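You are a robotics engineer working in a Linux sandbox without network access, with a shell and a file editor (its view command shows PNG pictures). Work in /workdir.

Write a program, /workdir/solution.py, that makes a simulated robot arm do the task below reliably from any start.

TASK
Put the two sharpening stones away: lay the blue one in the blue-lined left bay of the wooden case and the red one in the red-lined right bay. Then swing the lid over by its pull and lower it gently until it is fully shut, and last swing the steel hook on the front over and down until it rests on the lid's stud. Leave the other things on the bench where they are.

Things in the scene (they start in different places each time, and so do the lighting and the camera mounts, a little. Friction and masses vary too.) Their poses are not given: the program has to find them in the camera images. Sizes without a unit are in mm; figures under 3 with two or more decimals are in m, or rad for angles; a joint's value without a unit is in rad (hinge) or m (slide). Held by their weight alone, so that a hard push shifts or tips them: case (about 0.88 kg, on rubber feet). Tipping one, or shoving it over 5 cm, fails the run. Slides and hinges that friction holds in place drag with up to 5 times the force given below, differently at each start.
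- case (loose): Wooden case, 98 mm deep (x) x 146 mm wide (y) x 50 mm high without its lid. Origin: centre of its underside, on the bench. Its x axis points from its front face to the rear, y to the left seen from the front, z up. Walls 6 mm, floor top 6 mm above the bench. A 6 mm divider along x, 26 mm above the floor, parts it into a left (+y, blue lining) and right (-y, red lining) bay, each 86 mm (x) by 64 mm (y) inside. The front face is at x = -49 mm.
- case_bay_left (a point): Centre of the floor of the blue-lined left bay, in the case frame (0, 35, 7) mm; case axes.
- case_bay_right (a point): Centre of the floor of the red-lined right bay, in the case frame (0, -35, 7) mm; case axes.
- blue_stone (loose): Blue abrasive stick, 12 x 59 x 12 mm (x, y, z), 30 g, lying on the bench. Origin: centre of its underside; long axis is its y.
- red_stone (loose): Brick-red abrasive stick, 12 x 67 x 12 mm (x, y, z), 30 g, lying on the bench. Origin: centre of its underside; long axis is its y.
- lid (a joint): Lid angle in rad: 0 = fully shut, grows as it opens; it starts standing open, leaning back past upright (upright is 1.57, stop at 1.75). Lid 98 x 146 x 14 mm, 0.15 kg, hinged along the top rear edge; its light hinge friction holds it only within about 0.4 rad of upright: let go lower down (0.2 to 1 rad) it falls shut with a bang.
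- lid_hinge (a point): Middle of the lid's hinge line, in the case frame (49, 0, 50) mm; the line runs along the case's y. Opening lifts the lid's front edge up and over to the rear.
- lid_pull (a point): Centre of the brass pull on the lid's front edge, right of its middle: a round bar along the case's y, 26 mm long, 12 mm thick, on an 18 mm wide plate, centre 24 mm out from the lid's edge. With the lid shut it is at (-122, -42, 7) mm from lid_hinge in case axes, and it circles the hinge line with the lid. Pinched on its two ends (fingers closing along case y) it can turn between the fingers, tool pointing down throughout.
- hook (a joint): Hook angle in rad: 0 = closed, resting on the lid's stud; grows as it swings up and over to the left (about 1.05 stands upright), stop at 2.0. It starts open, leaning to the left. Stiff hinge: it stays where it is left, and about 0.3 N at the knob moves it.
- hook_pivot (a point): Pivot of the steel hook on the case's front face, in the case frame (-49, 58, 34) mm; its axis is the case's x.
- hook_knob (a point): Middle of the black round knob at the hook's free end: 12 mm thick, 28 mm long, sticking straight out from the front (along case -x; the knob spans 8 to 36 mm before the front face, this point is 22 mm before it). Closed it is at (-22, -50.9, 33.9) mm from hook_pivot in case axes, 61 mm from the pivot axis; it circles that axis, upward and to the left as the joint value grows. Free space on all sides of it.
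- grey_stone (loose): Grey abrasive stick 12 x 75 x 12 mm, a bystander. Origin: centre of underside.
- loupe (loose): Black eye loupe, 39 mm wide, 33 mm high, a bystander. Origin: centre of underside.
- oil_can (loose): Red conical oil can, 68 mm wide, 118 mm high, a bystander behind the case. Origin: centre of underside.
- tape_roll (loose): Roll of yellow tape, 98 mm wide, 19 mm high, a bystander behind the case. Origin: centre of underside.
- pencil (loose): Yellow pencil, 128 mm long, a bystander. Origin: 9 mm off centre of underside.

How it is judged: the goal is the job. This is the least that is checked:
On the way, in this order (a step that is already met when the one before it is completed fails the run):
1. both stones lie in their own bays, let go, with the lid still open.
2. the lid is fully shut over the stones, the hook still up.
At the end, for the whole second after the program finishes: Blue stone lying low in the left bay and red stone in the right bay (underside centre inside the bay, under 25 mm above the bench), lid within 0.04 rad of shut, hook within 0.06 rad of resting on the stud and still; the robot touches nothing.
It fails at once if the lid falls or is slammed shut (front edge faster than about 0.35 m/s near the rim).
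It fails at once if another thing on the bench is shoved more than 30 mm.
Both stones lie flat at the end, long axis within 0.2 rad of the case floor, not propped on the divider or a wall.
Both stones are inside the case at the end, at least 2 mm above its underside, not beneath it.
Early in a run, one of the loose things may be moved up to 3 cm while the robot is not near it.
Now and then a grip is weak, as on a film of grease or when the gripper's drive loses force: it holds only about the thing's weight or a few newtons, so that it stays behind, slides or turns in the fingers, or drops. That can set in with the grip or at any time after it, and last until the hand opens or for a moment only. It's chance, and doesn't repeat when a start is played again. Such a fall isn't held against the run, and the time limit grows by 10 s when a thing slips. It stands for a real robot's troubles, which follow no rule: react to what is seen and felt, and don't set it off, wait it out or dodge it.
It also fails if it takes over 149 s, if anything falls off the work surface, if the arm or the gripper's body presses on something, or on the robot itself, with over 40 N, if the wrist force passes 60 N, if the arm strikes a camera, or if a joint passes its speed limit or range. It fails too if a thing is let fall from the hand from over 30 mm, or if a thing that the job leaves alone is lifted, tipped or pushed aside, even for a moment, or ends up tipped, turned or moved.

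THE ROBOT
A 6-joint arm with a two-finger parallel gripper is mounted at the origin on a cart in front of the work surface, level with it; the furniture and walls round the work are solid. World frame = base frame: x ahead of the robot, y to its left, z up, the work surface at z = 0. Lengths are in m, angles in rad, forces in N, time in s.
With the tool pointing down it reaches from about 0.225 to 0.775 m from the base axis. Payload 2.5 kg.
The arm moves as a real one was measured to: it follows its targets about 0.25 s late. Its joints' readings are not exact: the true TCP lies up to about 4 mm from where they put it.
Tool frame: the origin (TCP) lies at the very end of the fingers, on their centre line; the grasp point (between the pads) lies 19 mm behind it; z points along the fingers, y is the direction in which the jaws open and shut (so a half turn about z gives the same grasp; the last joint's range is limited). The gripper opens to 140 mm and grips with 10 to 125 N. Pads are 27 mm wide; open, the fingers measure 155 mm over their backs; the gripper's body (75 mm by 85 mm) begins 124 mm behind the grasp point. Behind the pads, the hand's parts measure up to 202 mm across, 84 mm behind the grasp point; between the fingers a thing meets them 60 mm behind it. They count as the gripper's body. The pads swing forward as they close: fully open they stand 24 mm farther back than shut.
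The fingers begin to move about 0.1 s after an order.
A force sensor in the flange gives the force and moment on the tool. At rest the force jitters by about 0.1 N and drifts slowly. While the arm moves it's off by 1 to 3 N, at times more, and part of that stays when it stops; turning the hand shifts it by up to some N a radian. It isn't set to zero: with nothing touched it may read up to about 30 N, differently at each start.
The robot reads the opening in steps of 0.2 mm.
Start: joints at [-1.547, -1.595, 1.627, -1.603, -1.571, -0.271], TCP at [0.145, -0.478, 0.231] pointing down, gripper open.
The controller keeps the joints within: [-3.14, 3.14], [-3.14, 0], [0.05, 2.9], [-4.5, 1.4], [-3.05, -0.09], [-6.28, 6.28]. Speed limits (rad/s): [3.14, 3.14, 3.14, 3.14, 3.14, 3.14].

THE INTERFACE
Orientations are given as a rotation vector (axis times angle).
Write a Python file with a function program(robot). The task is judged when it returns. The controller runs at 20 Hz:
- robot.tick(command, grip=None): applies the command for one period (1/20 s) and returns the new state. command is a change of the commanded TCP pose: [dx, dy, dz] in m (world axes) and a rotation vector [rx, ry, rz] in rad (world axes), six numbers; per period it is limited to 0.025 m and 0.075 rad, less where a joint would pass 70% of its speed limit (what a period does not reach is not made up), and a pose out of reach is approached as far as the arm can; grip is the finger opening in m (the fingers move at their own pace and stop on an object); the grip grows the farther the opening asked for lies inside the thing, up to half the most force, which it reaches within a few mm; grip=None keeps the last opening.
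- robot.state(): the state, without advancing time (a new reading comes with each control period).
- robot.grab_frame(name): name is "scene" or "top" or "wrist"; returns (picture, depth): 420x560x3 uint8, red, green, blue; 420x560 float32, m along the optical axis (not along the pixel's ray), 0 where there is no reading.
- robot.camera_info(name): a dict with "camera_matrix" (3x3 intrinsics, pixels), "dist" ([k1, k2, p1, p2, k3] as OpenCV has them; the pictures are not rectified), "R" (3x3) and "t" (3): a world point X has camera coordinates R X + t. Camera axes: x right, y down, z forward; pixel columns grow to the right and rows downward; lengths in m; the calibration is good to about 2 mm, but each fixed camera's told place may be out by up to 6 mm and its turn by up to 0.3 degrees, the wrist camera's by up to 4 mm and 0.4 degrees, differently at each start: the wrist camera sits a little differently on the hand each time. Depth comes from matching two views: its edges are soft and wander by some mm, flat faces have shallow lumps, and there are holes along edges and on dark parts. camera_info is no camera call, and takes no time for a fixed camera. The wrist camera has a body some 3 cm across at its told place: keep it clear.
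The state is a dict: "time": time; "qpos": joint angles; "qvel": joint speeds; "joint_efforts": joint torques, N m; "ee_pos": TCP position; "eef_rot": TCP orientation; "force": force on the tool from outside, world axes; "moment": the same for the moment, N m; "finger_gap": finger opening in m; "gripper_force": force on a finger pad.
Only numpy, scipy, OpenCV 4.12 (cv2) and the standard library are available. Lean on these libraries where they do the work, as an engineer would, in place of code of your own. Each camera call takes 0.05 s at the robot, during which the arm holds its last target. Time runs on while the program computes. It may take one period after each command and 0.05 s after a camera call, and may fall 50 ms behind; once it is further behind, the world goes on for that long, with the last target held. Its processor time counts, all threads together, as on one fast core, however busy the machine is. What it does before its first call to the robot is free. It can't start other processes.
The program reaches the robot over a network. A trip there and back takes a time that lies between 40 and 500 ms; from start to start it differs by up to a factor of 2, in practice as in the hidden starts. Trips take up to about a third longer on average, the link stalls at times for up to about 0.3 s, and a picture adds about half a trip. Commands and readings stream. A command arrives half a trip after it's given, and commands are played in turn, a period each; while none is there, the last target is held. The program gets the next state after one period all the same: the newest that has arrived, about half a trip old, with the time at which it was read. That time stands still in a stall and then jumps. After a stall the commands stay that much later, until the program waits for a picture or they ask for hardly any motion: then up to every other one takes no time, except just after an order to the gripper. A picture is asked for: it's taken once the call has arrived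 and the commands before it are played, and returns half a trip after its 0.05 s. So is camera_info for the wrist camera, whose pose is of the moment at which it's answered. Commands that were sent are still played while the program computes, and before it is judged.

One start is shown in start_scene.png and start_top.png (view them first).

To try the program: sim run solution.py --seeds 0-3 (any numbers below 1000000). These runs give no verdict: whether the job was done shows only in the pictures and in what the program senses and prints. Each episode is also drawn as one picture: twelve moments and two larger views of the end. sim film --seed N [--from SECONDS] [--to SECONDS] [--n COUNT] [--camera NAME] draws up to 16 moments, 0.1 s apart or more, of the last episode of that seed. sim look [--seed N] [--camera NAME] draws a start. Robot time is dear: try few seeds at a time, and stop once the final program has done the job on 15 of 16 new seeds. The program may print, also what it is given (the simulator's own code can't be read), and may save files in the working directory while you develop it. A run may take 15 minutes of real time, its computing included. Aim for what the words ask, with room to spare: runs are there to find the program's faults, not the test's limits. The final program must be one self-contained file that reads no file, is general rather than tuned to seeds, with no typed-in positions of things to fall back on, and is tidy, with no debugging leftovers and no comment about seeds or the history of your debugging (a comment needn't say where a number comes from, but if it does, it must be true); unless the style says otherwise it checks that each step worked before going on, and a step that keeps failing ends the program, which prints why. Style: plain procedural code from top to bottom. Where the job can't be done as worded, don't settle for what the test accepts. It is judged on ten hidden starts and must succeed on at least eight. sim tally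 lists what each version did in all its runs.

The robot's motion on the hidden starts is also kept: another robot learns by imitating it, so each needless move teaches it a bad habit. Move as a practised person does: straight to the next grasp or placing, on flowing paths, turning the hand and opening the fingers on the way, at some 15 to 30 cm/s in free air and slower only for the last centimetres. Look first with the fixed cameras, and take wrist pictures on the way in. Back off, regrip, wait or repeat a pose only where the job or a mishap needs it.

View /workdir/start_scene.png

View /workdir/start_top.png

```bash
cd /workdir; ls -la; sim --help; sim run --help; sim look --help; sim film --help; nproc; python3 -V; python3 -c "import matplotlib; print(1)"
```

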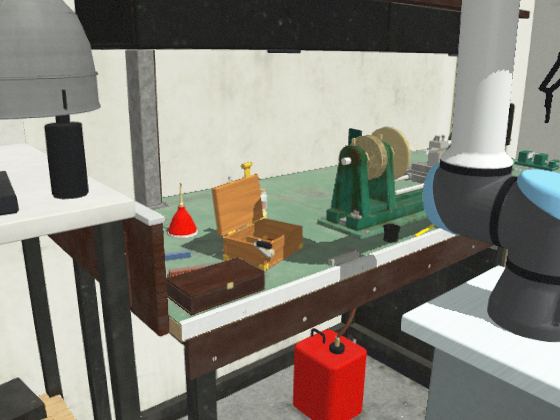

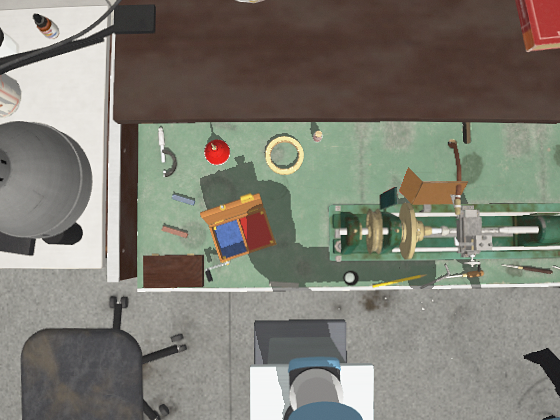

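```text
total 712
drwxr-xr-x  3 agent agent   4096 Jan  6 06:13 .
drwxr-xr-x 23 root  root    4096 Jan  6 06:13 ..
drwxr-xr-x  2 agent agent   4096 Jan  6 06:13 pics
-rw-r--r--  1 agent agent 370970 Jan  1  1970 start_scene.png
-rw-r--r--  1 agent agent 340490 Jan  1  1970 start_top.png
usage: sim [-h] {run,look,film,tally} ...

positional arguments:
  {run,look,film,tally}

options:
  -h, --help            show this help message and exit
usage: sim run [-h] [--seeds SEEDS] [--film] program

positional arguments:
  program

options:
  -h, --help     show this help message and exit
  --seeds SEEDS
  --film
usage: sim look [-h] [--seed SEED] [--camera CAMERA]

options:
  -h, --help       show this help message and exit
  --seed SEED
  --camera CAMERA
usage: sim film [-h] [--seed SEED] [--from START] [--to STOP] [--n N]
                [--camera CAMERA]

options:
  -h, --help       show this help message and exit
  --seed SEED
  --from START
  --to STOP
  --n N
  --camera CAMERA
4
Python 3.13.15
Traceback (most recent call last):
  File "<string>", line 1, in <module>
    import matplotlib; print(1)
    ^^^^^^^^^^^^^^^^^
ModuleNotFoundError: No module named 'matplotlib'
```

```bash
cd /workdir; for s in 0 1 2 3 4 5; do sim look --seed $s --camera top; done; sim look --seed 0 --camera wrist; sim look --seed 0; ls pics
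mkdir -p dev data
cat > dev/cap.py <<'E'
import numpy as np, pickle, time, os
def program(robot):
    d={}
    print(robot.state())
    for n in ("top","scene","wrist"):
        t=robot.state()['time']
        d[n]=robot.grab_frame(n); d[n+'_i']=robot.camera_info(n)
        print(n,robot.state()['time']-t,d[n+'_i'])
    d['s']=robot.state()
    k=len([f for f in os.listdir('data') if f.startswith('cap')])
    pickle.dump(d,open(f'data/cap{k}_{int(time.time()*1000)%100000}.pkl','wb'))
E
sim run dev/cap.py --seeds 0; ls data
```

```text
picture: /workdir/pics/look_1.png
picture: /workdir/pics/look_2.png
picture: /workdir/pics/look_3.png
picture: /workdir/pics/look_4.png
picture: /workdir/pics/look_5.png
picture: /workdir/pics/look_6.png
picture: /workdir/pics/look_7.png
picture: /workdir/pics/look_8.png
look_1.png
look_2.png
look_3.png
look_4.png
look_5.png
look_6.png
look_7.png
look_8.png
seed 0: ran (3.92 s)
  peaks (forces smoothed over 0.04 s; joint_speed as a share of its limit): {'wrist_N': 0.03, 'joint_speed': 0.0}
  printed:
    {'time': 0.0, 'qpos': array([-1.547316, -1.594512,  1.627224, -1.6035  , -1.5708  , -0.271332]), 'qvel': array([ 7.56139170e-04, -3.50945176e-04, -1.45521713e-03, -6.13842022e-04,
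           -1.27459445e-03, -8.96063006e-05]), 'joint_efforts': array([ 1.90288079e-03, -2.24284710e+01, -2.37167392e+01, -2.64585625e+00,
            1.47693236e-03,  1.98499916e-03]), 'ee_pos': array([ 0.14527145, -0.47843038,  0.23119284]), 'eef_rot': array([-2.52361689e+00,  1.87107859e+00,  1.25875000e-05]), 'force': array([  6.21151317,  11.82096231, -19.79261158]), 'moment': array([ 0.39979887, -0.02105019,  0.11435224]), 'gripper_force': 0.0, 'finger_gap': 0.140045}
    top 0.4917 {'camera_matrix': array([[537.27903849,   0.        , 284.29147139],
           [  0.        , 537.27903849, 216.25183534],
           [  0.        ,   0.        ,   1.        ]]), 'dist': array([-0.11310808,  0.        ,  0.        ,  0.        ,  0.        ]), 'R': array([[ 0.00268731, -0.99999525,  0.00150727],
           [-0.99813862, -0.00277415, -0.06092292],
           [ 0.06092681, -0.00134075, -0.99814134]]), 't': array([0.08385318, 0.54656096, 1.35245935])}
    scene 0.7583 {'camera_matrix': array([[515.49374106,   0.        , 277.82515132],
           [  0.        , 515.49374106, 208.18598926],
           [  0.        ,   0.        ,   1.        ]]), 'dist': array([-0.09192144,  0.        ,  0.        ,  0.        ,  0.        ]), 'R': array([[-0.6808647 , -0.73193108, -0.02646047],
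           [-0.19345446,  0.21456731, -0.95735899],
           [ 0.70639836, -0.64671304, -0.28768664]]), 't': array([0.3870003 , 0.14990117, 0.81449282])}
    wrist 1.15 {'camera_matrix': array([[447.05957958,   0.        , 276.02607121],
           [  0.        , 447.05957958, 208.08463911],
           [  0.        ,   0.        ,   1.        ]]), 'dist': array([0.0340159, 0.       , 0.       , 0.       , 0.       ]), 'R': array([[-9.56904774e-01, -2.90401191e-01, -6.33813005e-04],
           [-2.83358470e-01,  9.33215994e-01,  2.20943174e-01],
           [-6.35706766e-02,  2.11601175e-01, -9.75286477e-01]]), 't': array([2.31709371e-04, 4.59509419e-01, 5.71014676e-01])}
1 run
cap0_5398.pkl
```

```bash
cd /workdir; python3 -c "
import cv2,numpy as np
ims=[cv2.imread(f'pics/look_{i}.png') for i in range(1,9)]
print([i.shape for i in ims])
c=[cv2.resize(i[100:320,100:440],None,fx=2,fy=2,interpolation=cv2.INTER_CUBIC) for i in ims[:6]]
cv2.imwrite('dev/a.png',np.vstack([np.hstack(c[i:i+2]) for i in (0,2,4)]))
cv2.imwrite('dev/b.png',np.hstack(ims[6:]))
"
```

View /workdir/dev/a.png

View /workdir/dev/b.png

```text
[(420, 560, 3), (420, 560, 3), (420, 560, 3), (420, 560, 3), (420, 560, 3), (420, 560, 3), (420, 560, 3), (420, 560, 3)]
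```

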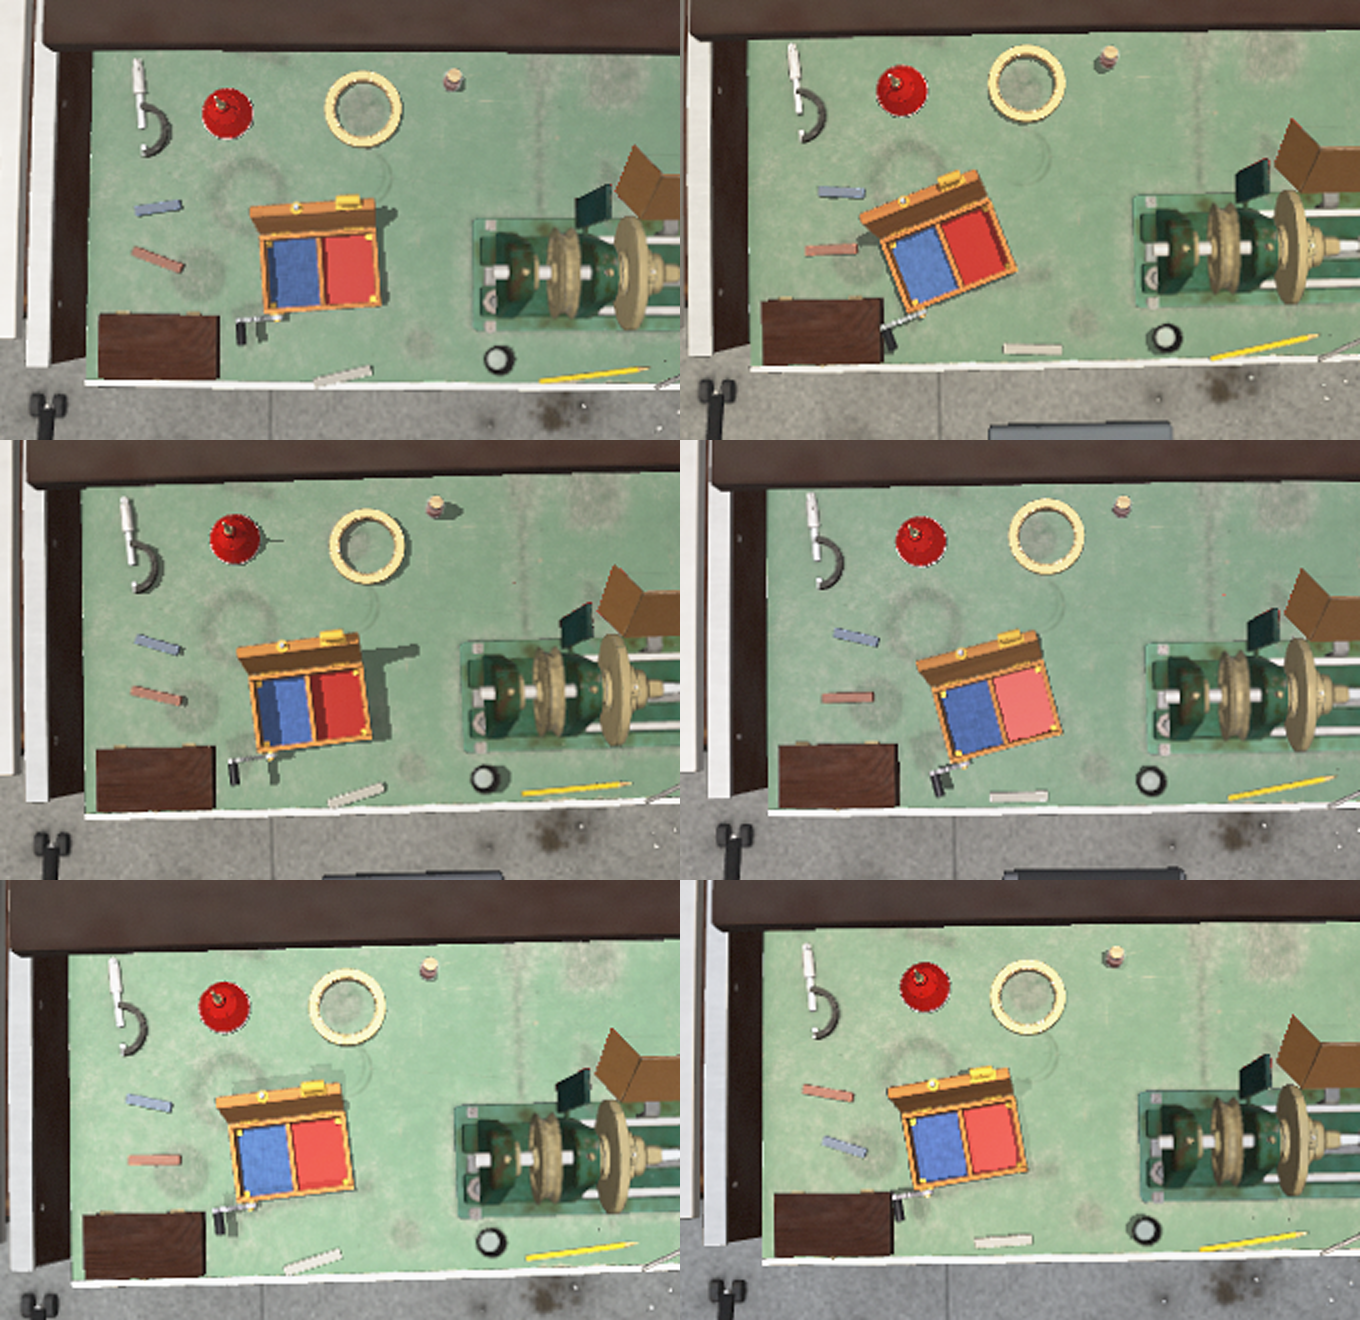

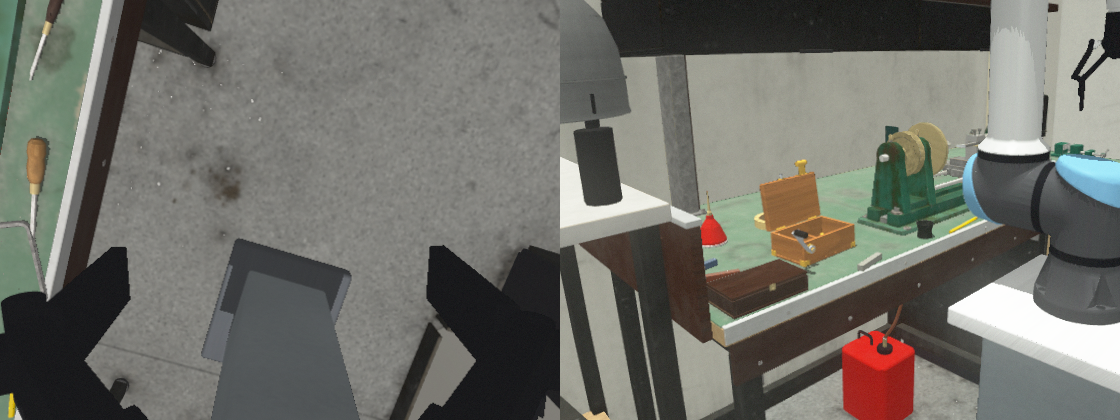

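```bash
cd /workdir; cat > dev/u.py <<'E'
import numpy as np, cv2, pickle, glob
def cloud(fr,info):
    img,d=fr
    h,w=d.shape
    uv=np.stack(np.meshgrid(np.arange(w),np.arange(h)),-1).reshape(-1,1,2).astype(np.float64)
    n=cv2.undistortPoints(uv,info['camera_matrix'],info['dist']).reshape(h,w,2)
    P=np.dstack([n*d[...,None],d])
    return (P-info['t'])@info['R']
def ortho(P,img,ok,x0,x1,y0,y1,res,zmax=.3):
    H=int((x1-x0)/res);W=int((y1-y0)/res)
    p=P[ok];c=img[ok];o=np.argsort(p[:,2]);p=p[o];c=c[o]
    i=((x1-p[:,0])/res).astype(int);j=((y1-p[:,1])/res).astype(int)
    m=(i>=0)&(i<H)&(j>=0)&(j<W)
    Z=np.full((H,W),np.nan);C=np.zeros((H,W,3),np.uint8)
    Z[i[m],j[m]]=p[m,2];C[i[m],j[m]]=c[m]
    return Z,C
E
python3 -c "
import sys;sys.path.insert(0,'dev')
from u import *
d=pickle.load(open(glob.glob('data/cap0*')[0],'rb'))
P=cloud(d['top'],d['top_i']);ok=d['top'][1]>0
for n in ('top','scene','wrist'):
  i=d[n+'_i'];print(n,-i['R'].T@i['t'])
from scipy.spatial.transform import Rotation as Ro
R=Ro.from_rotvec(d['s']['eef_rot']).as_matrix();i=d['wrist_i']
print(R.T@(-i['R'].T@i['t']-d['s']['ee_pos']), R.T@i['R'].T)
Z,C=ortho(P,d['top'][0],ok,0,1.0,-.7,.8,.004)
V=cv2.applyColorMap(np.clip(np.nan_to_num(Z,nan=-1)/.3*255+10,0,255).astype(np.uint8),cv2.COLORMAP_TURBO)
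o=cv2.resize(np.vstack([C[...,::-1],V]),None,fx=3,fy=3,interpolation=0)
for x in np.arange(0,1,.1):
  cv2.putText(o,'%.1f'%x,(0,int((1-x)/.004*3)),0,.4,(255,255,255))
for y in np.arange(-.7,.8,.1):
  cv2.putText(o,'|%.1f'%y,(int((.8-y)/.004*3),745),0,.4,(255,255,255))
cv2.imwrite('dev/a.png',o)
np.set_printoptions(linewidth=250,precision=0,suppress=True)
Z,C=ortho(P,d['top'][0],ok,0.2,1.0,-.5,.7,.04)
print(Z*1000)
Q=cloud(d['scene'],d['scene_i'])
for u,v in [(200,45),(300,45),(200,10),(100,110),(50,60),(60,150),(150,210),(110,100),(380,20)]: print(u,v,Q[v,u]*1000)
"
```

View /workdir/dev/a.png

```text
top [0.46291723 0.08718233 1.38311728]
scene [-0.2828625   0.77783679  0.38806815]
wrist [ 0.1667274  -0.54958163  0.45537757]
[ 7.43086245e-02  1.51594068e-04 -2.24189742e-01] [[-1.90192045e-04 -9.75287961e-01 -2.20937450e-01]
 [ 9.99999787e-01 -4.77241785e-05 -6.50171293e-04]
 [ 6.23560177e-04 -2.20937527e-01  9.75287763e-01]]
[[ 268.  261.  293.  220.  234.  236.  223.   nan   nan   nan   nan   nan   nan   nan   nan   nan   nan   nan   nan   nan   nan   nan   nan   nan   nan   nan   nan   nan   nan   nan]
 [ 291.  246.  294.  230.  239.  238.  335.   nan   nan   nan   nan   nan   nan   nan   nan   nan   nan   nan   nan   nan   nan   nan   nan   nan   nan   nan   nan   nan   nan   nan]
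 [ 291.  280.  240.  289.  236.  271.  340.  426.   nan   nan   nan   nan   nan   nan   nan   nan   nan   nan   nan   nan   nan   nan   nan   nan   nan   nan   nan   nan   nan   nan]
 [ 278.  308.  371.  357.  416.  439.  411.  511.  580.  590.  585.  581.  581.  590.  600.  584.  581.  581.  581.  582.  582.  581.  580.  581.  581.  611.  610.   nan   nan   nan]
 [ 347.  200.  432.  420.  454.  515.  533.  587.  588.  594.  593.  582.  581.  582.  594.  583.  582.  583.  581.  582.  582.  582.  582.  582.  582.  612.  610.   nan   nan   nan]
 [ 312.  361.  200.  448.  586.  601.  620.  617.  603.  594.  591.  582.  584.  583.  582.  582.  582.  583.  582.  581.  582.  582.  582.  582.  582.  611.  607.   52.   50.   36.]
 [ 308.  268.  316.  240.  637.  659.  649.  620.  564.  582.  582.  582.  582.  582.  583.  582.  582.  582.  582.  583.  582.  581.  582.  582.  582.  583.  581.   25.    9.   10.]
 [  nan  419.  463.  462.  647.  665.  174.   15.  568.  582.  583.  583.  583.  582.  582.  582.  582.  582.  582.  582.  581.  582.  582.  582.  582.  582.  582.   45.   10.   14.]
 [  nan   nan  493.  505.  497.  456.  173.   11.  568.  582.  583.  582.  582.  582.  582.  581.  581.  583.  583.  582.  582.  582.  582.  582.  582.  582.  581.   38.   10.    9.]
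 [  nan   nan   nan  558.  551.  476.  172.   14.    9.    9.   10.   12.   10.    9.   11.    8.   10.   10.   13.   10.   10.    9.  144.  171.  173.  176.  179.   50.   10.    9.]
 [  nan   nan   nan  560.  559.  477.  175.   15.   20.   19.   10.  143.  156.  155.  182.  169.   10.    6.   18.   23.   20.  222.  202.  171.  171.  184.  172.   59.   16.   14.]
 [  nan   nan  482.  514.  499.  467.  177.   16.   17.   11.   13.  144.  151.  150.  132.  119.   12.   11.   45.  185.  208.  219.  225.  191.  110.  185.  157.  117.   85.   85.]
 [ 264.  387.  473.  474.  469.  387.  176.   16.   18.   19.   12.   37.   49.   36.   19.   55.   11.    9.  174.  213.  221.  213.  238.  228.  180.  177.  139.  142.  177.  179.]
 [ 227.  229.  264.  305.  302.  196.  174.   39.   18.   32.   36.   34.   55.   47.   49.   52.   10.   10.   49.  202.  215.  207.  235.  213.   89.  161.  199.  194.  139.   79.]
 [ 198.  201.  198.  197.  198.  196.  174.   47.   48.   48.   46.   91.   37.   10.   12.   11.   11.   10.   23.   31.   53.   77.  204.  163.   37.   20.  116.  121.   60.   30.]
 [-189. -397.   nan   nan  -70.  173.  171.   48.   46.   48.   47.   13.   10.   14.   18.   18.    9.   10.   10.   29.   16.   12.   11.   14.   13.   12.   13.  102.   58.    9.]
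 [-445. -557. -359. -236.   nan   nan   22.   27.   24.   31.   18.   11.    7.   22.   20.    7.    9.    7.    9.    8.   12.   11.    7.    7.   12.   12.   10.   10.   12.    8.]
 [-758. -770. -616.   nan -398.   nan   nan   nan   nan -727. -478.   nan -488.   nan -301. -332.   nan   nan   nan   nan   nan   nan -440.   nan   nan   nan   nan   nan   nan -499.]
 [-725. -756. -757. -757. -753. -760. -762. -751. -773. -776. -763. -742. -734. -750. -749. -748. -754. -753. -770. -760. -746. -759. -745. -725. -769. -770. -743. -735.  346. -744.]
 [-300. -310. -782. -779. -781. -781. -786. -782. -776. -779. -787. -786. -780. -777. -779.  573.  576.  578.  578. -780. -777. -777. -777. -784. -780. -781. -777. -781.  383.  345.]]
200 45 [693. 103. 414.]
300 45 [ 691. -207.  411.]
200 10 [690.  99. 487.]
100 110 [1024.  203.  264.]
50 60 [504. 501. 393.]
60 150 [1040.  317.  173.]
150 210 [-283.  778.  388.]
110 100 [922. 220. 295.]
380 20 [ 690. -548.  483.]
```

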